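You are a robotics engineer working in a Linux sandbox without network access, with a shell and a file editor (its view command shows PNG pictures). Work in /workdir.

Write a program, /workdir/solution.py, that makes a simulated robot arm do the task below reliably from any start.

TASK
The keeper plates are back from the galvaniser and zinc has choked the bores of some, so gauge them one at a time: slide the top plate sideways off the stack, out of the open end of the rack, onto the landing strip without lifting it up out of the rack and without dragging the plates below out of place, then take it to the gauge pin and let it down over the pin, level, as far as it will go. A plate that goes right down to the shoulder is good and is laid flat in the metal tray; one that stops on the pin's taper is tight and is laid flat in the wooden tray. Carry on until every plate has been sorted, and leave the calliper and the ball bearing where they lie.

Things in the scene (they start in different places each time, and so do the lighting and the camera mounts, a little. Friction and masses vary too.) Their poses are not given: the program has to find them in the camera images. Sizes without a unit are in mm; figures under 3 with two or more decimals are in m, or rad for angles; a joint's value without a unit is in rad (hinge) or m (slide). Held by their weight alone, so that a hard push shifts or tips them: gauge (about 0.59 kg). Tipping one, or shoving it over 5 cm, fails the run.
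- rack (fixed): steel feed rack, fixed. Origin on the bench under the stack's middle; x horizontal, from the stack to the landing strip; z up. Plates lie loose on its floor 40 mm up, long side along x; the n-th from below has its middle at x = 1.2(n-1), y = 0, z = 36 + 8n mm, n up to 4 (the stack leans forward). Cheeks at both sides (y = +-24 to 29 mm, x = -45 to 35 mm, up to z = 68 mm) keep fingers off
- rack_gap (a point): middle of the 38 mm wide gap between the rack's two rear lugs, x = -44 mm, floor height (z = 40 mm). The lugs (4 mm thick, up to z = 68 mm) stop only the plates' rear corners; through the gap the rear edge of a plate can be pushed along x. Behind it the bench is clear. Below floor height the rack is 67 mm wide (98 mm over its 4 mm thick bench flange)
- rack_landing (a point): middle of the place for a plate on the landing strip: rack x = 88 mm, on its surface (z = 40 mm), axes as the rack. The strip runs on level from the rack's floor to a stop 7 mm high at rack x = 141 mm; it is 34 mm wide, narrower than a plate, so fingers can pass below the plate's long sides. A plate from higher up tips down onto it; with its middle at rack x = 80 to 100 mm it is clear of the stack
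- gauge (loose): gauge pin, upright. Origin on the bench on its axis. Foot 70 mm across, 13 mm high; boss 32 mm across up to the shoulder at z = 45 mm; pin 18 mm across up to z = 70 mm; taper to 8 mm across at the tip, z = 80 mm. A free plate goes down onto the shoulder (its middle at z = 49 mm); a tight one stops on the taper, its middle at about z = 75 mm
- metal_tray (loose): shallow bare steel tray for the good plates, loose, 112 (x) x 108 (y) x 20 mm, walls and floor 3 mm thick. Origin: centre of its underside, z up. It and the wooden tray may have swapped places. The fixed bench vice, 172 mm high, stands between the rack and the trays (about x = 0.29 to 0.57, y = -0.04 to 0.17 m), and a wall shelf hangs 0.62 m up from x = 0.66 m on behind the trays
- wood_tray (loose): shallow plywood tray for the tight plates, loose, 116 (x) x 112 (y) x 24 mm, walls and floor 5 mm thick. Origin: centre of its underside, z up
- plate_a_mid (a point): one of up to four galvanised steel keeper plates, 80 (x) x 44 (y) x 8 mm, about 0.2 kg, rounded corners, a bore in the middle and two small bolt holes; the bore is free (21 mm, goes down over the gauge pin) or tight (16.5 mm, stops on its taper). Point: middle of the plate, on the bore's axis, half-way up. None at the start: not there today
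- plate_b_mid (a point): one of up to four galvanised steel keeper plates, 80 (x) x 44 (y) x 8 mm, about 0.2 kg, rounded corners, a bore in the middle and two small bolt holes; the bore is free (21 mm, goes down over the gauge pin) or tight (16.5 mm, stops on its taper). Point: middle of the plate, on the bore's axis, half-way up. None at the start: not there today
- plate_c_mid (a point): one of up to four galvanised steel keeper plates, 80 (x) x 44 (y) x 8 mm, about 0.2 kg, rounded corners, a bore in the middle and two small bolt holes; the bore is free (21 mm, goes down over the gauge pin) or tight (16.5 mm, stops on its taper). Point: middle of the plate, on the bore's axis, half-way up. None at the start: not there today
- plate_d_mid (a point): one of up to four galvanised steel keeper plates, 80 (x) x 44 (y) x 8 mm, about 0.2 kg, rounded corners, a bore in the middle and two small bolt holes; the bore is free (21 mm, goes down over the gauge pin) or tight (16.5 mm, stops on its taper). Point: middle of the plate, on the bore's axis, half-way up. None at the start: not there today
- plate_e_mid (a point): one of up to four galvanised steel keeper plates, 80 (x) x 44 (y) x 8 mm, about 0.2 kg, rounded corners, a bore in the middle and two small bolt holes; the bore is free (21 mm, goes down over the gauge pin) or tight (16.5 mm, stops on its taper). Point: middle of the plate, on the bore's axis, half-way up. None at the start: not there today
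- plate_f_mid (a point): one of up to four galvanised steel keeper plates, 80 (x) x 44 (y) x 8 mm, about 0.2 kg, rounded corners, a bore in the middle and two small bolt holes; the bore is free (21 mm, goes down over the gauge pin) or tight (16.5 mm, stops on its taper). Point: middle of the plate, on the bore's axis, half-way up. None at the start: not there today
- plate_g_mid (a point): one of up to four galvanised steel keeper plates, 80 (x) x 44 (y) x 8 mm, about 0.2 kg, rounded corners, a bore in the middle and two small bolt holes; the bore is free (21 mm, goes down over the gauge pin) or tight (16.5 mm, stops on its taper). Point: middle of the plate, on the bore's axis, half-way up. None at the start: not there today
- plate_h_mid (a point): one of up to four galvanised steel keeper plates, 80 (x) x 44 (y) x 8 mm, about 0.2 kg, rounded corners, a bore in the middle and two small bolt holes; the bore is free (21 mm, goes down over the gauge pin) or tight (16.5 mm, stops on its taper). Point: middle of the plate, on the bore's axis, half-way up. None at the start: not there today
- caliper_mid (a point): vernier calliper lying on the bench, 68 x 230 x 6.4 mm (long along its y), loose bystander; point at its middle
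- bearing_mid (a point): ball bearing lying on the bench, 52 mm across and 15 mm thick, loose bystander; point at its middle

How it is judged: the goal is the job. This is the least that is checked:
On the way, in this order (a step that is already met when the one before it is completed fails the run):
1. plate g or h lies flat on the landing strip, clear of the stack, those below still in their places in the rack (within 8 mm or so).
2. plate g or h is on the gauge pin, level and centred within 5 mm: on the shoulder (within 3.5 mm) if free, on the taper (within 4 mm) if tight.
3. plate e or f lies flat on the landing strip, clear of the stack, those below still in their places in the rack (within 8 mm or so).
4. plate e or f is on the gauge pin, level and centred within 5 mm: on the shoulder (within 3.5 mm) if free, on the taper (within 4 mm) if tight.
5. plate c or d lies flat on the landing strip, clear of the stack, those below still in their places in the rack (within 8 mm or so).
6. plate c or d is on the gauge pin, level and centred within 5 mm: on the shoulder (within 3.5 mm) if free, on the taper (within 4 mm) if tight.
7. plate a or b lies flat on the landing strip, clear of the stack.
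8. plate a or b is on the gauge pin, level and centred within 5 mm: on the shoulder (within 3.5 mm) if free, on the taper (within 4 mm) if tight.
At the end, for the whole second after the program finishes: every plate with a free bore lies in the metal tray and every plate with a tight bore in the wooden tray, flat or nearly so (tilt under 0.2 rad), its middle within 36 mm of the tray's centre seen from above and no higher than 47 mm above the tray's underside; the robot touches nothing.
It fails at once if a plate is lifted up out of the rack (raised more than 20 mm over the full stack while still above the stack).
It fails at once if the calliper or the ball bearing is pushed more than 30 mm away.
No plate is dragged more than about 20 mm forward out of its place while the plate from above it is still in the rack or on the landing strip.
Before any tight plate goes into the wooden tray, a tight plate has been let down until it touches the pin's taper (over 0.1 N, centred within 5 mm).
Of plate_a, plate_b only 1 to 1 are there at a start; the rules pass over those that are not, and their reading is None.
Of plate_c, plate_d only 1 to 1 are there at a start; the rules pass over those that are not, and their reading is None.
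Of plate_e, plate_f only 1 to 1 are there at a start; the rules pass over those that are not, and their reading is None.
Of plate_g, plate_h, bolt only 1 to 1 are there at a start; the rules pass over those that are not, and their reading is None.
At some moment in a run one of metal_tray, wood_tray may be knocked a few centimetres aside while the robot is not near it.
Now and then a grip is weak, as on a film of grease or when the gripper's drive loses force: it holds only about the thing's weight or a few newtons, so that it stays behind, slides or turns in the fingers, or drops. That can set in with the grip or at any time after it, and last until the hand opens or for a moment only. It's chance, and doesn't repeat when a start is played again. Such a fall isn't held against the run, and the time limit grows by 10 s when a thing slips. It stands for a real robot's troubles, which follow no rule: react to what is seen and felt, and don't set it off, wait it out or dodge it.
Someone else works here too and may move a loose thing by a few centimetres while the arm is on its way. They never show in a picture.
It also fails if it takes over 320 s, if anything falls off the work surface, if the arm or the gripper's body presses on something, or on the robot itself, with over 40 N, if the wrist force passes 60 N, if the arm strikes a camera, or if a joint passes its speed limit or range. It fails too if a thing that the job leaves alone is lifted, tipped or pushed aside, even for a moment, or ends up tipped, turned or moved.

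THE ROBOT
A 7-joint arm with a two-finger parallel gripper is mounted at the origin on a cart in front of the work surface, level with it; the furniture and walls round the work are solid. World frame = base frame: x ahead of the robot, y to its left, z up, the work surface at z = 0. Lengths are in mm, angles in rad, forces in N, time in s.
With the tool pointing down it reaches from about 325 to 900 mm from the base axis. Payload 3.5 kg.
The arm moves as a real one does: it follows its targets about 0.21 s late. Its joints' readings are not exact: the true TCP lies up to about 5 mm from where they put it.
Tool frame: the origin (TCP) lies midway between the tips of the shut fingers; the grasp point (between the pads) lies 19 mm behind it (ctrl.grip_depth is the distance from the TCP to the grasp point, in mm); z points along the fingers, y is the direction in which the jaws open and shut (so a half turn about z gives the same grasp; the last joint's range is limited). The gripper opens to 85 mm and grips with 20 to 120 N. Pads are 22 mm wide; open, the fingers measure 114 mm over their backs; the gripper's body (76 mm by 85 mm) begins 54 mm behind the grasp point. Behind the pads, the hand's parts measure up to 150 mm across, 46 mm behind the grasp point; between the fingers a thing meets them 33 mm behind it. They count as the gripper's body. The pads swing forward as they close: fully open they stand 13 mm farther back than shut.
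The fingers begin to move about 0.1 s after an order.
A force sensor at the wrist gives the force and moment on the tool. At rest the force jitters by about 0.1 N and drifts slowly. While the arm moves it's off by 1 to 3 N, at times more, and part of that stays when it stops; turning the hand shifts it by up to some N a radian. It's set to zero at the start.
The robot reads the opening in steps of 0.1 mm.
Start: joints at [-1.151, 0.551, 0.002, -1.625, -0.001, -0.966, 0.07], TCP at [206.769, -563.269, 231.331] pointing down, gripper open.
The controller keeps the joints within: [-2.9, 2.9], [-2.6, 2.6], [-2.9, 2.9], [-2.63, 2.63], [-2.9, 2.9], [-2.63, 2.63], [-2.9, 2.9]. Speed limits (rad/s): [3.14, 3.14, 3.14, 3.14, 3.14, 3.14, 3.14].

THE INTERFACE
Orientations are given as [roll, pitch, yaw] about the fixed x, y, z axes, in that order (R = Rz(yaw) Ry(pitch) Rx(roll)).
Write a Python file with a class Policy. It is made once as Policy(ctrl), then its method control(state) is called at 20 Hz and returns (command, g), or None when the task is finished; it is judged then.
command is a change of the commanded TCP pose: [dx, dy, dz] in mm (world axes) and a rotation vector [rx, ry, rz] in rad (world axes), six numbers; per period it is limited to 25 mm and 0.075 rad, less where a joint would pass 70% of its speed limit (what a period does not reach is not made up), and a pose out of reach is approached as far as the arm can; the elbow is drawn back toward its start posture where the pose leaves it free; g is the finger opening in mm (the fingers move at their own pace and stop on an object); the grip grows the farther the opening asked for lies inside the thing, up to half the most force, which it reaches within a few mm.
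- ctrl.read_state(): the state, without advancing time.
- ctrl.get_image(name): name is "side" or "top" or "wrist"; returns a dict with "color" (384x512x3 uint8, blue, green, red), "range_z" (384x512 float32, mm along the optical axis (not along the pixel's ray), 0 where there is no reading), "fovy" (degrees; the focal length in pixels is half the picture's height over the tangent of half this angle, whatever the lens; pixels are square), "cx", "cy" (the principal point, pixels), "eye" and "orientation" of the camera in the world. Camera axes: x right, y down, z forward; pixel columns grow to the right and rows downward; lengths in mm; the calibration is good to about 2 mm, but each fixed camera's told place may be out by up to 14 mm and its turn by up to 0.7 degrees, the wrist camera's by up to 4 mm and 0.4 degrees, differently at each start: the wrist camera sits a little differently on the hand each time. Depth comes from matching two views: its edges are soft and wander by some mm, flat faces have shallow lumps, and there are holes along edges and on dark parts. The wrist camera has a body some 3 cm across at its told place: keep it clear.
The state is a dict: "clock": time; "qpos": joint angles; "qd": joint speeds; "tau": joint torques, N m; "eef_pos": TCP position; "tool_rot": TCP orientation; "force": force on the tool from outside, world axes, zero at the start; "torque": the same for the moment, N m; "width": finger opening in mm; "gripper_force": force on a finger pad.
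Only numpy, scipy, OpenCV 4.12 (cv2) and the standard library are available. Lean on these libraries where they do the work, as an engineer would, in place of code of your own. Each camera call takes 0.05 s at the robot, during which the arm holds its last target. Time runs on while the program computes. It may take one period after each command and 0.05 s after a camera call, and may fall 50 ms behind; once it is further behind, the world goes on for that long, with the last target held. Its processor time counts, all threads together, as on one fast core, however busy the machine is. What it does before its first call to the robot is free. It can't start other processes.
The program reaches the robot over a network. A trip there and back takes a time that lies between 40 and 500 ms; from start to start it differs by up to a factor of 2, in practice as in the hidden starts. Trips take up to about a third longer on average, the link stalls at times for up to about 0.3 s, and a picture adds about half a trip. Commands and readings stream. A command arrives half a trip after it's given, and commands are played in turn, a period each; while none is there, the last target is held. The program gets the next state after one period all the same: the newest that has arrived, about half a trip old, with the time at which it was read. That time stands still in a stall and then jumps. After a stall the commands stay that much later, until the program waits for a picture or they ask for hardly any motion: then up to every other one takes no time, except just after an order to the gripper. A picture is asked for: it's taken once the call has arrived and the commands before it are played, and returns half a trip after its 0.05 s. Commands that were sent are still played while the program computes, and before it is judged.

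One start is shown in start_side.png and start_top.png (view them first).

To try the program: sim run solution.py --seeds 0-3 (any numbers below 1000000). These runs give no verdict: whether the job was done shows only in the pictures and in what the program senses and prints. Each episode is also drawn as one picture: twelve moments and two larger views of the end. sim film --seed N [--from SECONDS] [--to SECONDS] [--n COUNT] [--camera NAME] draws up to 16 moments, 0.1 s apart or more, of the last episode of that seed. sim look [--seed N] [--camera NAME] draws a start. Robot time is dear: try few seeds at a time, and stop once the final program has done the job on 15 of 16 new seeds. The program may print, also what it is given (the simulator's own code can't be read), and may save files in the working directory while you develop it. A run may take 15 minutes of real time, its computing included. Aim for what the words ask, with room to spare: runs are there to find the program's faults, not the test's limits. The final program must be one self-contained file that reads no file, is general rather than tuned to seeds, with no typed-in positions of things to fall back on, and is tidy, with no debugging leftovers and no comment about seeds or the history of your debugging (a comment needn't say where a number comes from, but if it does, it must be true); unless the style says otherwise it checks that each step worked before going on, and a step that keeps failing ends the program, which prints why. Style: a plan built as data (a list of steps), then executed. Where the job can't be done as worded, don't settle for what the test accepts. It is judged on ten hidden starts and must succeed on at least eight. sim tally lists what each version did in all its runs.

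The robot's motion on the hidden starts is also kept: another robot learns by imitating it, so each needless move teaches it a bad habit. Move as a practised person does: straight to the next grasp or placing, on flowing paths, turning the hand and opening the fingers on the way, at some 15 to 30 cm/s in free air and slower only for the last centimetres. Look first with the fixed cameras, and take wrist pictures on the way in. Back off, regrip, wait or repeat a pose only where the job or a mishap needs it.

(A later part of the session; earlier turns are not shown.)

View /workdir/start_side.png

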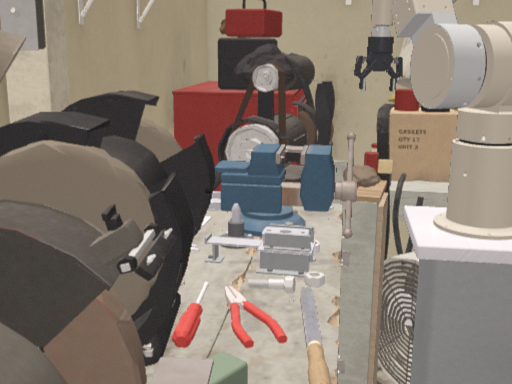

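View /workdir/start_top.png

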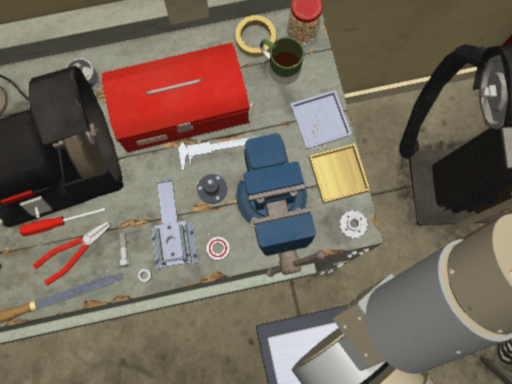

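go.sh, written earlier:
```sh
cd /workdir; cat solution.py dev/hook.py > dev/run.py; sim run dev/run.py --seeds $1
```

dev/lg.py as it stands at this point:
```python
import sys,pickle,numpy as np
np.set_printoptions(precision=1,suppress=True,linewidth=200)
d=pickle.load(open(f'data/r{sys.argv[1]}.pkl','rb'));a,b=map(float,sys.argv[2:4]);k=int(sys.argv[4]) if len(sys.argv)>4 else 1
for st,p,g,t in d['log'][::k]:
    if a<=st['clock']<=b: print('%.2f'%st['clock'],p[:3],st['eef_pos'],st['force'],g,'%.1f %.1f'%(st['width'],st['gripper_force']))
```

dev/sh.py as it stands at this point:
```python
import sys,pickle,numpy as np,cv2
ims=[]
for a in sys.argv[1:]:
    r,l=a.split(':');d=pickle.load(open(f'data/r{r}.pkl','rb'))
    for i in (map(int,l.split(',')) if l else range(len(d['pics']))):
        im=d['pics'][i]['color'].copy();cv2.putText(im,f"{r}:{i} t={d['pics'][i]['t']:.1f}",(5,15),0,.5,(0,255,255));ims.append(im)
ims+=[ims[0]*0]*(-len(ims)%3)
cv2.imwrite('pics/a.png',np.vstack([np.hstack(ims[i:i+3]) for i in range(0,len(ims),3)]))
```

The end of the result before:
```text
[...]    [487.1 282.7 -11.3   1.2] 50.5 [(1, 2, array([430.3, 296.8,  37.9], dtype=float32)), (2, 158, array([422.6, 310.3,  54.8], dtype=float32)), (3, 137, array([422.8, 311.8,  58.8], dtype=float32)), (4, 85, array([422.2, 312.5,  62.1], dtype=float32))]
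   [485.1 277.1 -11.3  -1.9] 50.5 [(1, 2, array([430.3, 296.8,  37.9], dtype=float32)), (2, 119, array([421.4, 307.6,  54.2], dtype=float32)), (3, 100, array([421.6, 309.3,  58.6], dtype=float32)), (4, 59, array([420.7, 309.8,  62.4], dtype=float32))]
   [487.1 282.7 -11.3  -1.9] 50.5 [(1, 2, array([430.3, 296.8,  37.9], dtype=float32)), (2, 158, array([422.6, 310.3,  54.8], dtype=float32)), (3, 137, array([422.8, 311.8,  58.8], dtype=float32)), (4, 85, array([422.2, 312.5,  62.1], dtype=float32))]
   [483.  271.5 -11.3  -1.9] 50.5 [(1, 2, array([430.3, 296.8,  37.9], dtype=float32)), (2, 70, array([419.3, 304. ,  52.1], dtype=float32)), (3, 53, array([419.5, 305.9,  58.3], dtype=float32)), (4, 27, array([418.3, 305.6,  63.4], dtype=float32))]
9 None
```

```bash
cd /workdir; sed -n '/^# -* room for the hand/,$p' solution.py
```

```bash
cd /workdir; bash dev/go.sh 11-12 | grep -v -e hold -e '^ *gauge '; cat > dev/pl.py <<'E'
import sys,pickle,numpy as np,cv2
d=pickle.load(open(f'data/r{sys.argv[1]}.pkl','rb'));L=d['log']
t=np.array([l[0]['clock'] for l in L]);P=np.array([l[0]['eef_pos'] for l in L]);t,i=np.unique(t,return_index=True);P=P[i]
T=np.arange(0,t[-1],.1);Q=np.c_[[np.interp(T,t,P[:,k]) for k in range(3)]].T;v=np.linalg.norm(np.gradient(Q,.1,axis=0),axis=1)
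W=np.array([l[0]['width'] for l in L])[i];Y=np.array([l[0]['tool_rot'][2] for l in L])[i]
im=np.full((1000,1700,3),255,np.uint8)
def pl(x,y,c): cv2.polylines(im,[np.c_[x,y].astype(np.int32)],False,c,1,cv2.LINE_AA)
for s in range(0,36,2): cv2.putText(im,str(s),(s*48,495),0,.4,(0,0,0))
pl(T*48,480-v*1.4,(0,0,255));pl(T*48,480-Q[:,2]*1.4,(255,0,0));pl(t*48,480-W*1.4,(0,160,0));pl(t*48,200-Y*100,(150,150,150))
for p in d['pics']: cv2.circle(im,(int(p['t']*48),20),4,(0,0,0),-1)
pl(900-P[:,1]*1.8-200,980-P[:,2]*1.8,(0,0,0));pl(1200+(P[:,0]-300)*1.4,980-P[:,2]*1.8,(0,0,0))
cv2.imwrite('pics/a.png',im);print(max(l[3] for l in L[1:]),sorted(round(l[3],3) for l in L)[-12:])
E
python3 dev/pl.py 15
```

View /workdir/pics/a.png

```text
# ---------------------------------------------------------------- room for the hand
# A pose is [x, y, z, yaw, tilt about x, tilt about y] of the hand, which points down at no tilt.

def pose_at(p, yaw):
    return np.r_[p, yaw, 0.0, 0.0]


def hand_frame(pose):
    """The frame at the TCP with the tool's x, and z up the fingers."""
    return Frame(pose[:3].copy(), (Rotation.from_rotvec([pose[4], pose[5], 0.0])
                                   * Rotation.from_euler("z", pose[3])).as_matrix())


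def hand_pose(frame):
    axis = np.cross((0.0, 0.0, 1.0), frame.R[:, 2])
    tilt = axis / np.sinc(frame.tilt / np.pi)
    return np.r_[frame.p, Frame(frame.p, Rotation.from_rotvec(-tilt).as_matrix() @ frame.R).yaw, tilt[:2]]


def hand_boxes(opening, carrying):
    """The hand's parts in its frame, as rows of centre x, y, half sizes x, y and lowest z."""
    half, tip = opening / 2, pad_setback(opening)
    pads = [(0, 0, PAD_HALF_WIDTH, half + 8, tip), (0, 0, PAD_HALF_WIDTH, half + 15, tip + 7)]
    links = [(0, 0, 15, min(half + out, 75), z) for out, z in ((31, tip + 39), (37, 56), (42, 72), (49, 86))]
    boxes = pads + links + [(0, 0, 20, half + 20, tip + 39), (0, 0, 38, 43, 72)] + [CAMERA_BOX]
    if carrying:
        boxes.append((0, 0, PLATE_LENGTH / 2, PLATE_WIDTH / 2, 0))
    return np.array(boxes, float)


def box_gaps(pose, boxes, points):
    """For each point and box: the gap sideways, and how far the box's bottom is above the point."""
    local = hand_frame(pose).local(points[np.abs(points[:, :2] - pose[:2]).max(1) < 170])[:, None]
    beside = (np.abs(local[..., :2] - boxes[:, :2]) - boxes[:, 2:4]).clip(0)
    return np.hypot(beside[..., 0], beside[..., 1]), boxes[:, 4] - local[..., 2]


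def clearance(pose, boxes, points):
    """How near the hand comes to the points on its way down to the pose, but for two stray ones."""
    beside, above = box_gaps(pose, boxes, points)
    gaps = np.hypot(beside, above.clip(0)).min(1)
    return np.partition(gaps, 2)[2] if len(gaps) > 2 else np.inf


def passing_height(start, goal, boxes, points):
    """The TCP height at which the hand can cross from above one pose to above another."""
    height = CLEAR_HEIGHT
    for pose in np.linspace(start, goal, 2 + int(np.linalg.norm(goal[:2] - start[:2]) / 30)):
        beside, above = box_gaps(pose_at([pose[0], pose[1], 0.0], pose[3]), boxes, points)
        height = max(height, 28.0 - above[beside < 8].min(initial=0.0))
    return height


def roomy_yaw(p, wanted, boxes, points):
    """The yaw nearest to the wanted one that leaves the hand room at p, or else the roomiest."""
    yaws = wanted + np.radians(sorted(range(-90, 91, 10), key=abs))
    yaws = yaws[np.abs(yaws) < 1.75]
    return yaws[np.argmax([min(clearance(pose_at(p, yaw), boxes, points), 12.0) for yaw in yaws])]


Grasp = namedtuple("Grasp", "pose width opening room")


def grasp_pose(plate, width=PLATE_WIDTH, along=0.0, below=0.0):
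    """The pose with the jaws along the frame's y and the pads' tips about at the plate's underside."""
    return hand_pose(plate @ Frame.upright([along, 0.0, -PLATE_THICK / 2 - pad_setback(width) - below]))


def plan_grasp(view, hand, plate, tall):
    """The grasp with the most room for a stray plate: by its long sides, or failing that by its ends."""
    points = view.solid_points()
    points = points[np.abs(points[:, :2] - plate.p[:2]).max(1) < 120][::3]
    x, y, z = plate.local(points).T
    on_plate = (np.abs(x) < PLATE_LENGTH / 2 + 3) & (np.abs(y) < PLATE_WIDTH / 2 + 3)
    on_hand = (np.abs(hand.local(points) - (0, 0, 90)) < (45, 80, 105)).all(1)
    points = np.vstack([points[~on_plate & ~on_hand & (z > -1)], tall[plate.local(tall)[:, 2] > 3]])
    for width, opening, turns, offsets in (
            (PLATE_WIDTH, PLATE_WIDTH + 7, (0.0, np.pi), (0.0, -8.0, 8.0, -16.0, 16.0, -24.0, 24.0)),
            (PLATE_LENGTH, WIDE_OPEN, (-np.pi / 2, np.pi / 2), (0.0, -6.0, 6.0))):
        options = []
        for turn, along in product(turns, offsets):
            pose = grasp_pose(plate @ Frame.upright([0, 0, 0], turn), width, along, -0.7 if width == PLATE_WIDTH else -2.0)
            if abs(pose[3] - np.arctan2(pose[1], pose[0])) < 2.6:
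                room = clearance(pose, hand_boxes(opening, False), points)
                if room > 1.0:
                    merit = min(room, 6.0) - 0.15 * abs(along) - 0.5 * abs(pose[3] - hand.yaw)
                    options.append((merit, Grasp(pose, width, opening, min(room, opening - width))))
        if options:
            return max(options, key=lambda option: option[0])[1]
    return None


# ---------------------------------------------------------------- motion

Leg = namedtuple("Leg", "pose speed blend opening", defaults=(FAST, 0.0, None))
Leg.__doc__ = "A straight run to a pose, its corner there rounded over `blend`, with a finger order at its start."


def raised(pose, height):
    return np.r_[pose[:2], height, pose[3:]]


def lifted(pose, rise):
    return raised(pose, pose[2] + rise)


def trajectory(start, legs):
    """One (pose, leg) per period along the legs, from rest to rest."""
    scale = np.array([1, 1, 1, TURN_ARM, TURN_ARM, TURN_ARM])
    corners, kept = [start * scale], []
    for leg in legs:
        if np.linalg.norm(leg.pose * scale - corners[-1]) > 0.05:
            corners.append(leg.pose * scale)
            kept.append(leg)
    if not kept:
        return []
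    path, owner = [corners[0]], [0]
    for i, leg in enumerate(kept):
        here, corner, after = path[-1], corners[i + 1], corners[min(i + 2, len(kept))]
        before_length, after_length = np.linalg.norm(corner - here), np.linalg.norm(after - corner)
        blend = min(leg.blend, 0.95 * before_length, 0.6 * after_length)
        enter = corner + (here - corner) * blend / before_length
        piece = list(np.linspace(here, enter, 3 + int((before_length - blend) / 2))[1:])
        if blend > 0:
            leave = corner + (after - corner) * blend / after_length
            t = np.linspace(0, 1, 5 + int(blend))[1:, None]
            piece += list((1 - t) ** 2 * enter + 2 * t * (1 - t) * corner + t ** 2 * leave)
        path += piece
        owner += [i] * len(piece)
    path = np.array(path)
    steps = np.diff(path, axis=0)
    lengths = np.linalg.norm(steps, axis=1)
    bend = np.linalg.norm(np.diff(steps / lengths[:, None], axis=0), axis=1) / lengths[1:]
    limit = np.array([kept[i].speed for i in owner]) ** 2
    limit[1:-1] = np.minimum(np.minimum(limit[1:-1], limit[2:]), ACCELERATION / (bend + 1e-9))
    limit[[0, -1]] = 0.0
    gain = 2 * ACCELERATION * np.r_[0.0, np.cumsum(lengths)]
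    limit = np.minimum.accumulate(limit - gain) + gain
    limit = np.minimum.accumulate((limit + gain)[::-1])[::-1] - gain
    speed = np.sqrt(limit.clip(0))
    times = np.r_[0.0, np.cumsum(2 * lengths / (speed[1:] + speed[:-1]))]
    ticks = np.linspace(0, times[-1], int(np.ceil(times[-1] / PERIOD)) + 1)[1:]
    poses = np.column_stack([np.interp(ticks, times, column) for column in path.T]) / scale
    return [(pose, kept[owner[k]]) for pose, k in zip(poses, np.searchsorted(times, ticks))]


class StepFailed(Exception):
    """A step did not do its work. `remedy` names the steps to run before it is tried again."""

    def __init__(self, reason, remedy=(), plate=None):
        super().__init__(reason)
        self.remedy, self.plate = remedy, plate


class PlateLost(StepFailed):
    def __init__(self, reason):
        super().__init__(reason, ("find_plate", "pick_up"))


class Arm:
    """The arm's target and its guarded moves. Each generator yields once per period."""

    def __init__(self, ctrl):
        self.ctrl = ctrl
        self.state = ctrl.read_state()
        self.pose = pose_at(START_TCP, self.state["tool_rot"][2])
        self.sent = hand_frame(self.pose)
        self.opening = WIDE_OPEN
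        self.held = None                               # width of what is carried
        self.mount = self.camera_shift = None

    def command(self):
        """The change from the last target sent to the present one, and the finger order."""
        last, self.sent = self.sent, hand_frame(self.pose)
        turn = Rotation.from_matrix(self.sent.R @ last.R.T).as_rotvec()
        return np.r_[self.sent.p - last.p, turn], self.opening

    def calibrate_camera(self):
        """With the arm at rest and the hand open, find where the camera sits relative to the pads."""
        view = View(self.ctrl.get_image("wrist"))
        state = self.ctrl.read_state()
        tool = Frame(state["eef_pos"], Rotation.from_euler("xyz", state["tool_rot"]).as_matrix())
        self.mount = tool.inverse() @ view.camera
        self.camera_shift, contrast = measure_camera_shift(view, tool, WIDE_OPEN)
        if np.median(contrast) < 0.1:
            raise StepFailed("the finger pads are not seen in the wrist picture")
        self.mount.p += self.mount.R @ self.camera_shift

    def look(self):
        """A wrist picture, and the hand's frame when it was taken."""
        view = View(self.ctrl.get_image("wrist"), self.camera_shift)
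        return view, view.camera @ self.mount.inverse() @ Frame(np.zeros(3), DOWN)

    def wait(self, seconds, until=lambda: False):
        for _ in range(round(seconds / PERIOD)):
            if until():
                return
            yield

    def grip(self, width):
        """Ease the pads onto something this wide; return whether they hold it."""
        for inside in (-2.0, -2.0, -0.5, 1.0, 3.0, SQUEEZE):
            self.opening = width - inside
            yield
        yield from self.wait(2.0, lambda: self.state["width"] < width - 0.3)
        self.held = width if -SQUEEZE * 0.6 < self.state["width"] - width < 1.5 else None
        return self.held is not None

    def release(self):
        width, self.held = self.held, None
        self.opening = min(width + RELEASE_GAP, WIDE_OPEN)
        yield from self.wait(1.5, lambda: self.state["width"] > width + 2)

    def check_grip(self):
        if self.held and self.state["width"] < self.held - SQUEEZE * 0.6:
            self.held, self.opening = None, min(self.held + RELEASE_GAP, WIDE_OPEN)
            raise PlateLost("the plate has left the fingers")

    def fall_back(self, rise=0.0):
        """Take the target back to where the arm was last read to be."""
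        goal = self.state["eef_pos"] + (0.0, 0.0, rise)
        for p in np.linspace(self.pose[:3], goal, 2 + int(np.linalg.norm(goal - self.pose[:3]) / 15))[1:]:
            self.pose = np.r_[p, self.pose[3:]]
            yield

    def move(self, *legs, touched=lambda: False):
        """Follow the legs, giving up on a bump or a lost plate; stop early once touched() holds."""
        limit = max(BUMP_FORCE, np.linalg.norm(self.state["force"]) + 6)
        ticks = trajectory(self.pose, legs)
        force = 0.0
        for i, (pose, leg) in enumerate(ticks):
            if touched():
                return
            before, force = force, np.linalg.norm(self.state["force"])
            if min(before, force) > limit:
                yield from self.fall_back(2.0)
                raise StepFailed("the hand bumped into something")
            try:
                self.check_grip()
            except PlateLost:
                sinking = pose[2] < self.pose[2] - 0.1
                yield from self.fall_back() if sinking else self.brake([later for later, _ in ticks[i:]])
                raise
            self.pose = pose
            if leg.opening is not None:
                self.opening = leg.opening
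            yield

    def brake(self, ahead):
        """Come to rest along the next few poses of a move."""
        track = np.array([self.pose] + ahead[:4])
        for at in np.cumsum((0.85, 0.7, 0.55, 0.4, 0.25, 0.1)):
            self.pose = np.array([np.interp(at, np.arange(len(track)), column) for column in track.T])
            yield

    def let_down(self, approach, stop, slow_zone, overtravel=4.0):
        """Come down to the pose `stop`, where contact is expected, until the wrist feels it.

        Returns how far above `stop` that was, or None if nothing was felt within the overtravel."""
        forces = []

        def touched():
            """The upward force has risen over what it was on entering the slow zone."""
            force = self.state["force"][2]
            if self.state["eef_pos"][2] > stop[2] + slow_zone - 5 or len(forces) < 3:
                forces.append(force)
            return force > np.median(forces[-8:]) + TOUCH_FORCE and self.state["eef_pos"][2] < stop[2] + slow_zone

        yield from self.move(*approach, Leg(lifted(stop, slow_zone), STEADY), Leg(lifted(stop, 4.0), SLOW),
                             Leg(lifted(stop, 0.3), GENTLE), touched=touched)
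        felt = yield from self.feel_down(stop[2] - overtravel, touched)
        return self.state["eef_pos"][2] - stop[2] if felt else None

    def feel_down(self, lowest, touched):
        """Creep along the fingers until touched() holds (True) or the TCP is down at `lowest` (False)."""
        down = np.r_[-hand_frame(self.pose).R[:, 2], 0.0, 0.0, 0.0]
        for _ in range(round(12.0 / PERIOD)):
            self.check_grip()
            height = self.state["eef_pos"][2]
            if touched():
                if self.pose[2] < height - 0.4:
                    yield from self.fall_back(-0.3)
                return True
            if height < lowest + 0.5:
                break
            # The arm is stiff: the target may lead the reading only a little.
            if self.pose[2] > max(height - 1.3, lowest - 0.2):
                self.pose = self.pose + down * CREEP * PERIOD
            yield
        return False


# ---------------------------------------------------------------- the job

Step = namedtuple("Step", "action plate", defaults=(None,))
FIRST_STEPS = [Step("survey"), Step("map_vice"), Step("count_plates")]
PLATE_ACTIONS = ["slide_off", "pick_up", "gauge_plate", "lay_in_tray"]
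LAST_STEPS = [Step("check_trays")]


def sorting_plan(count):
    """The steps for a stack of this many plates, which are numbered from below."""
    return [Step(action, plate) for plate in range(count, 0, -1) for action in PLATE_ACTIONS] + LAST_STEPS


class Policy:
    def __init__(self, ctrl):
        self.ctrl = ctrl
        self.arm = Arm(ctrl)
        self.plan = list(FIRST_STEPS)
        self.rack = self.gauge = None
        self.trays = {}
        self.tall = None                               # points of the vice and other tall things
        self.vertical = np.array([0.0, 0.0, 1.0])      # as the wrist camera sees it, in the hand's frame
        self.grasp = None                              # pose and opening for the next pick-up
        self.verdicts = {}                             # by plate number
        self.piles = {verdict: [] for verdict in TRAYS}    # plate frames in their tray's frame
        self.run = self.execute()

    def control(self, state):
        self.arm.state = state
        try:
< truncated lines 323-369 >
...k_up"))

    def mark_sorted(self, number, place):
        verdict = self.verdicts[number]
        self.piles[verdict].append(self.trays[verdict].inverse() @ place)
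        self.plan = [step for step in self.plan if step.plate != number]

    # ---- steps

    def survey(self, _):
        """Find everything roughly with the top camera, and calibrate the wrist camera on the pads."""
        found, self.tall = survey_bench(View(self.ctrl.get_image("top")))
        names = {"rack": "rack", "gauge": "gauge", **{key: f"{tray.name} tray" for key, tray in TRAYS.items()}}
        missing = [name for key, name in names.items() if key not in found]
        if missing:
            raise StepFailed("the top camera does not find the " + ", ".join(missing))
        self.rack, self.gauge = found["rack"], found["gauge"]
        self.trays = {verdict: found[verdict] for verdict in TRAYS}
        self.arm.calibrate_camera()
        yield

    def view_stack(self):
        """Look at the stack from behind it; update the rack's frame and return the number of plates."""
        yield from self.arm.move(*self.route(self.rack_pose(-62.0, 125.0), 0.0))
        view, _ = self.arm.look()
        for plate in find_plates(view):
            x, y, z = self.rack.local(plate.p)
            if np.hypot(x, y) < 45 and z > RACK_FLOOR - 5 and plate.tilt < 0.1:
                measured = measure_rack(view, self.rack, plate)
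                if measured and 1 <= measured[1] <= 4:
                    self.rack = measured[0]
                    return measured[1]
        raise StepFailed("no stack is seen in the rack")

    def map_vice(self, _):
        """On the way to the rack, measure the vice from above: the hand must work close beside it."""
        start = self.arm.pose
        goal = pose_at((2 * self.rack.p + sum(tray.p for tray in self.trays.values())) / 4, 0.0)
        goal[2] = max(start[2], passing_height(start, goal, self.boxes(WIDE_OPEN), self.tall))
        yield from self.arm.move(Leg(goal))
        view, hand = self.arm.look()
        points = view.solid_points()
        near = tall_points(points[(points[:, 2] < hand.p[2] - 12) & (np.abs(points - hand.p)[:, :2].max(1) < 250)])
        if len(near) < 100:
            raise StepFailed("the vice is not seen")
        unseen = cKDTree(near[:, :2]).query(self.tall[:, :2])[0] > 25
        self.tall = np.vstack([near, self.tall[unseen]])
        self.gauge = find_gauge(view, self.gauge.p, PIN_TIP + 4) or self.gauge

    def count_plates(self, _):
        """Measure the stack from behind it and plan the sorting."""
        count = yield from self.view_stack()
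        self.plan += sorting_plan(count)
        print(f"{count} plates in the rack.")

    def check_stack(self, number):
        count = yield from self.view_stack()
        if count != number:
            raise StepFailed(f"the rack holds {count} plates, not {number}")

    def slide_off(self, number):
        """Push the top plate's rear edge through the gap with the shut fingertips, out onto the strip."""
        z = RACK_FLOOR + PLATE_THICK * (number - 0.5)
        behind = self.rack_pose(-PLATE_LENGTH / 2 - PAD_HALF_WIDTH - 20.0, z)
        end = self.rack_pose(RACK_LANDING - PLATE_LENGTH / 2 - PAD_HALF_WIDTH, z)
        contact = self.rack_pose(-PLATE_LENGTH / 2 - PAD_HALF_WIDTH + 6.0, z)
        above = raised(behind, self.rack.p[2] + CLEAR_HEIGHT)
        approach = self.route(above, 0.0) if np.linalg.norm(self.arm.pose[:2] - above[:2]) > 50 else [Leg(above)]
        top = self.rack.p[2] + RACK_CHEEK + 16.0
        try:
            yield from self.arm.move(
                *approach[:-1], Leg(above, FAST, 15.0), Leg(behind, STEADY, 8.0), Leg(contact, SLOW),
                Leg(end, PUSH_SPEED))
            yield from self.arm.wait(0.15)
            yield from self.arm.move(Leg(raised(end, top), STEADY, 10.0),
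                                     Leg(self.rack_pose(RACK_LANDING - 8.0, RACK_CHEEK + 16.0), STEADY, 0.0,
                                         READY_OPENING))
        except StepFailed as failure:
            raise StepFailed(str(failure), ("check_stack",)) from None
        view, hand = self.arm.look()
        self.gauge = find_gauge(view, self.gauge.p, PIN_TIP + 4) or self.gauge
        for plate in find_plates(view):
            x, y, z = self.rack.local(plate.p)
            if 60 < x < 115 and abs(y) < 20 and z < RACK_FLOOR + 25:
                if plate.tilt < 0.02:
                    self.vertical = hand.R.T @ plate.R[:, 2]
                plate = facing(levelled(plate), self.rack.yaw)
                self.grasp = Grasp(grasp_pose(plate, below=1.0), PLATE_WIDTH, READY_OPENING, np.inf)
                if plate.tilt > 0.05 or x < RACK_LANDING - 8:
                    print(f"Plate {number} has not cleared the stack; setting it down farther along the strip.")
                    self.plan[:0] = [Step(action, number) for action in ("pick_up", "put_down", "find_plate")]
                return
        raise StepFailed("the plate is not on the landing strip", ("check_stack",))

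    def pick_up(self, _):
        """Take hold of the plate, feeling the way down where the fingers have little room."""
        pose, width, opening, room = self.grasp
        hand, arm = hand_frame(pose), self.arm
        near, above = [np.r_[hand.world((0.0, 0.0, rise)), pose[3:]] for rise in (11.0, 28.0)]
        if room == np.inf:                             # on the strip, right under the hand
            approach = [Leg(above, STEADY, 12.0, opening)]
        else:
            high = np.r_[hand.world((0.0, 0.0, max(30.0, CLEAR_HEIGHT - pose[2]))), pose[3:]]
            approach = self.route(high, opening)[:-1] + [Leg(high, FAST, 15.0, opening), Leg(above, STEADY)]
        try:
            yield from arm.move(*approach, Leg(near, STEADY if room > 6 else SLOW), Leg(pose if room > 6 else near, SLOW))
            yield from arm.wait(0.1)
            if room <= 6:
                rest = arm.state["force"][2]
                yield from arm.feel_down(pose[2], lambda: arm.state["force"][2] > rest + 2 * TOUCH_FORCE)
                if arm.state["eef_pos"][2] > pose[2] + 3.5:
                    raise StepFailed("the fingers cannot get down beside the plate")
            if not (yield from arm.grip(width)):
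                raise StepFailed("the fingers did not close on the plate")
        except StepFailed as failure:
            raise StepFailed(str(failure), ("find_plate",)) from None

    def gauge_plate(self, number):
        """Let the plate down over the pin until it stops; the stopping height is the verdict."""
        for _ in range(3):
            lowest = self.gauge.world((0.0, 0.0, STOP_HEIGHT["good"] - 6.0))
            yaw = roomy_yaw(lowest, np.clip(self.arm.pose[3], -1.5, 1.5), self.boxes(), self.tall)
            over = pose_at(self.gauge.world((0.0, 0.0, CLEAR_HEIGHT)), yaw)
            yield from self.arm.move(*self.route(over))
            view, hand = self.arm.look()
            plate, hold = yield from self.held_plate(view, hand)
            gauge = find_gauge(view, self.gauge.p, PIN_TIP + 4)
            if gauge is None:
                gauge = yield from self.search_gauge()
            moved, self.gauge = np.linalg.norm((gauge.p - self.gauge.p)[:2]), gauge
            if moved < 8:
                break
        else:
            raise StepFailed("the gauge is not where it was just seen")
        expected = "good" if bore_looks_free(view, plate) else "tight"
        axis = gauge.p + hand.R @ self.vertical * (plate.p[2] - gauge.p[2])     # the pin's, level with the plate
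        stop = hand_pose(Frame.upright([*axis[:2], gauge.p[2] + STOP_HEIGHT[expected]], yaw) @ hold.inverse())
        to_tip = PIN_TIP + PLATE_THICK / 2 - STOP_HEIGHT[expected]
        early = yield from self.arm.let_down([Leg(lifted(stop, to_tip + 10.0), STEADY, 4.0)], stop, to_tip + 5.0)
        if early is None:
            raise StepFailed("the plate did not come to a stop on the gauge")
        height = STOP_HEIGHT[expected] + early
        verdict = min(STOP_HEIGHT, key=lambda name: abs(STOP_HEIGHT[name] - height))
        if abs(STOP_HEIGHT[verdict] - height) > 2.5 or verdict != expected:
            raise StepFailed(f"the plate caught on the pin {height:.1f} mm up")
        self.verdicts[number] = verdict
        print(f"Plate {number} stops {height:.1f} mm up: {verdict}.")

    def search_gauge(self):
        """Look for the gauge from farther back, where the plate hides none of it."""
        pose = lifted(self.arm.pose, 40.0)
        pose[:3] -= 70.0 * hand_frame(pose).R[:, 0]
        yield from self.arm.move(*self.route(pose))
        gauge = find_gauge(self.arm.look()[0], self.gauge.p, PIN_TIP + 4)
        if gauge is None:
            raise StepFailed("the gauge is not seen")
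        return gauge

    def lay_in_tray(self, number):
        """Carry the plate over the vice and lay it in the middle of its tray, on those already there."""
        verdict = self.verdicts[number]
        kind, tray, pile = TRAYS[verdict], self.trays[verdict], self.piles[verdict]
        boxes = self.boxes(PLATE_WIDTH + RELEASE_GAP)
        yaw = roomy_yaw(tray.p, (tray @ pile[-1]).yaw if pile else tray.yaw, boxes, self.tall)
        lookout = Frame.upright(tray.p, yaw).world((-40.0, 0.0, 165.0))
        yield from self.arm.move(*self.route(pose_at(lookout, yaw)))
        view, hand = self.arm.look()
        _, hold = yield from self.held_plate(view, hand)
        tray = find_tray(view, tray, verdict)
        if tray is None:
            raise StepFailed(f"the {kind.name} tray is not seen")
        self.trays[verdict] = tray
        place = Frame.upright(tray.world((0.0, 0.0, kind.wall + PLATE_THICK * (len(pile) + 0.5))), tray.yaw)
        for top in find_plates(view):
            if pile and np.linalg.norm(top.p - place.p) < 35:
                place = Frame.upright(top.p + (0.0, 0.0, PLATE_THICK), facing(top, yaw).yaw)
                place.p[:2] = tray.world(np.clip(tray.local(place.p), -10.0, 10.0))[:2]
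        place = Frame.upright(place.p, roomy_yaw(place.p, place.yaw, boxes, self.tall))
        stop = hand_pose(place @ hold.inverse())
        early = yield from self.arm.let_down([Leg(raised(stop, CLEAR_HEIGHT), FAST, 40.0)], stop, 16.0)
        if early is not None and early > 4.0:
            raise StepFailed(f"the plate met something {early:.0f} mm above its place")
        yield from self.arm.release()
        if early is None:
            raise PlateLost("the plate was not felt to touch down")
        self.mark_sorted(number, place)

    def stray_plate(self, view, number):
        """A plate in the picture that is neither the top of the stack nor the top of a pile."""
        known = [self.trays[verdict] @ pile[-1] for verdict, pile in self.piles.items() if pile]
        if number > 1:
            known.append(self.rack @ Frame.upright([0, 0, RACK_FLOOR + PLATE_THICK * (number - 1.5)]))
        plates = find_plates(view)
        for frame in known:
            plates.sort(key=lambda plate: np.linalg.norm(plate.p - frame.p))
            if plates and np.linalg.norm(plates[0].p - frame.p) < 50 and abs(plates[0].p[2] - frame.p[2]) < 3.5:
                del plates[0]
        return plates[0] if plates else None

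    def look_down_on(self, place, height):
        """Take a wrist picture of a place, from this height or as near to it as there is room."""
        goal = pose_at([place[0] - 35.0, place[1], height], 0.0)
        goal[2] = max(height, passing_height(goal, goal, self.boxes(READY_OPENING), self.tall))
        yield from self.arm.move(*self.route(goal, READY_OPENING))
        return self.arm.look()

    def put_down(self, _):
        """Set a plate that is held badly down on the landing strip, to be taken anew."""
        middle = self.rack @ Frame.upright([RACK_LANDING + 4, 0, RACK_FLOOR + PLATE_THICK / 2])
        stop = grasp_pose(middle, self.arm.held)
        yield from self.arm.move(*self.route(lifted(stop, 70.0)))
        yield from self.arm.let_down([], stop, 50.0)
        yield from self.arm.release()

    def find_plate(self, number):
        """Look for a plate that got away, first from where the hand is, and plan how to pick it up."""
        self.arm.opening = self.grasp.opening
        yield from self.arm.wait(0.5)
        here = self.arm.pose
        yield from self.arm.move(Leg(raised(here, max(here[2], CLEAR_HEIGHT, self.grasp.pose[2] + 55.0))))
        places = [here[:3], self.gauge.p, self.rack.world((RACK_LANDING, 0, 0)), *(t.p for t in self.trays.values())]
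        places.sort(key=lambda p: np.linalg.norm((p - here[:3])[:2]))
        view, hand = self.arm.look()
        plate = self.stray_plate(view, number)
        while plate is None and places:
            view, hand = yield from self.look_down_on(places.pop(0), 205.0)
            plate = self.stray_plate(view, number)
        if plate is not None and np.linalg.norm(hand.local(plate.p)[:2] - (25.0, 0.0)) > 45:
            view, hand = yield from self.look_down_on(plate.p, plate.p[2] + 60.0)
            plate = self.stray_plate(view, number)
        if plate is None:
            raise StepFailed("the plate is nowhere to be seen")
        verdict = self.verdicts.get(number)
        if verdict and np.linalg.norm((plate.p - self.trays[verdict].p)[:2]) < 60:
            self.trays[verdict] = find_tray(view, self.trays[verdict], verdict) or self.trays[verdict]
            if lies_well(plate, self.trays[verdict]):
                self.mark_sorted(number, plate)
                return
        grasp = plan_grasp(view, hand, levelled(plate), self.tall)
        if grasp is None:
            raise StepFailed("the plate lies where the hand has no room")
        self.grasp = grasp
        if grasp.width == PLATE_LENGTH:
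            raise StepFailed("only the plate's ends can be reached", ("pick_up", "put_down"))

    def check_trays(self, _):
        """Draw back to above the trays and see that the top plate of each pile lies well."""
        middle = np.mean([tray.p for tray in self.trays.values()], axis=0)
        goal = pose_at(middle + (-35.0, 0.0, 200.0), np.clip(self.arm.pose[3], -0.3, 0.3))
        yield from self.arm.move(*self.route(goal, WIDE_OPEN))
        view, _ = self.arm.look()
        plates = find_plates(view)
        for verdict, pile in self.piles.items():
            self.trays[verdict] = find_tray(view, self.trays[verdict], verdict) or self.trays[verdict]
            if pile and not any(lies_well(plate, self.trays[verdict]) for plate in plates):
                pile.pop()
                last = [number for number in self.verdicts if self.verdicts[number] == verdict][len(pile)]
                raise StepFailed(f"plate {last} does not lie well in the {TRAYS[verdict].name} tray",
                                 ("find_plate", "pick_up", "lay_in_tray"), last)
        print("Sorted:", ", ".join(f"{len(pile)} {verdict}" for verdict, pile in self.piles.items()) + ".")
```

```text
seed 11: ran (65.96 s, 0.73 s of it while the program computed)
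  peaks (forces smoothed over 0.04 s; joint_speed as a share of its limit): {'wrist_N': 10.16, 'joint_speed': 0.28}; upsets: ['wood_tray knocked at 24.0 s']
  printed:
    4 plates in the rack.
      8.3 pick at rack [93.36 -1.89 36.73] [-0.  0.  0.] (44.0, 60.0, inf)
      let_down -1.06 [0.43 1.06 4.26]
    Plate 4 stops 73.9 mm up: tight.
      tray tight (array([610.  , -90.  ,  -2.45]), np.float64(0.09), array([ 8.  , -4.  , -2.45]))
      let_down -0.11 [-0.57  0.57  4.62]
      23.2 pick at rack [84.65  0.16 36.82] [0. 0. 0.] (44.0, 60.0, inf)
      let_down -1.08 [-0.06  0.22  3.03]
    Plate 3 stops 73.9 mm up: tight.
      tray tight (array([636.  , -84.  ,  -2.53]), np.float64(0.09), array([26.  ,  6.  , -0.09]))
      let_down 0.04 [0.05 0.65 3.51]
      38.1 pick at rack [83.94 -1.15 36.8 ] [0. 0. 0.] (44.0, 60.0, inf)
      let_down -1.12 [ 0.89 -1.18  3.29]
    Plate 2 stops 73.9 mm up: tight.
      tray tight (array([636.  , -82.  ,  -2.61]), np.float64(0.09), array([ 0.  ,  2.  , -0.08]))
      let_down -0.01 [-0.02  0.35  2.45]
      53.1 pick at rack [88.08 -0.9  36.78] [0. 0. 0.] (44.0, 60.0, inf)
      let_down -0.68 [-1.05  0.5   5.2 ]
    Plate 1 stops 48.3 mm up: good.
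      tray good (array([478.  , -82.  ,  -1.92]), np.float64(0.0), array([12.  ,  0.  , -1.92]))
      let_down 1.46 [0.36 0.54 3.4 ]
      tray good (array([476.  , -82.  ,  -1.72]), np.float64(0.0), array([-2. ,  0. ,  0.2]))
      in tray [ 3.48 -2.69  6.78] 0.011
      tray tight (array([636.  , -84.  ,  -2.55]), np.float64(0.09), array([ 0.  , -2.  ,  0.06]))
      in tray [-3.02 -8.33 24.95] 0.013
    Sorted: 1 good, 3 tight.
    saved r15
seed 12: stopped at 13.07 s: the force at the wrist passed 60 N (13.07 s, 0.26 s of it while the program computed)
  peaks (forces smoothed over 0.04 s; joint_speed as a share of its limit): {'wrist_N': 69.7, 'joint_speed': 0.34}
  printed:
    4 plates in the rack.
      8.6 pick at rack [82.96 -2.19 37.  ] [-0.  0.  0.] (44.0, 60.0, inf)
seed 11 drawn, picture: /workdir/pics/film_33_11.png
seed 12 drawn, picture: /workdir/pics/film_33_12.png
2 run
0.14292519999999964 [0.027, 0.028, 0.029, 0.029, 0.031, 0.045, 0.086, 0.088, 0.088, 0.094, 0.143, 0.257]
```

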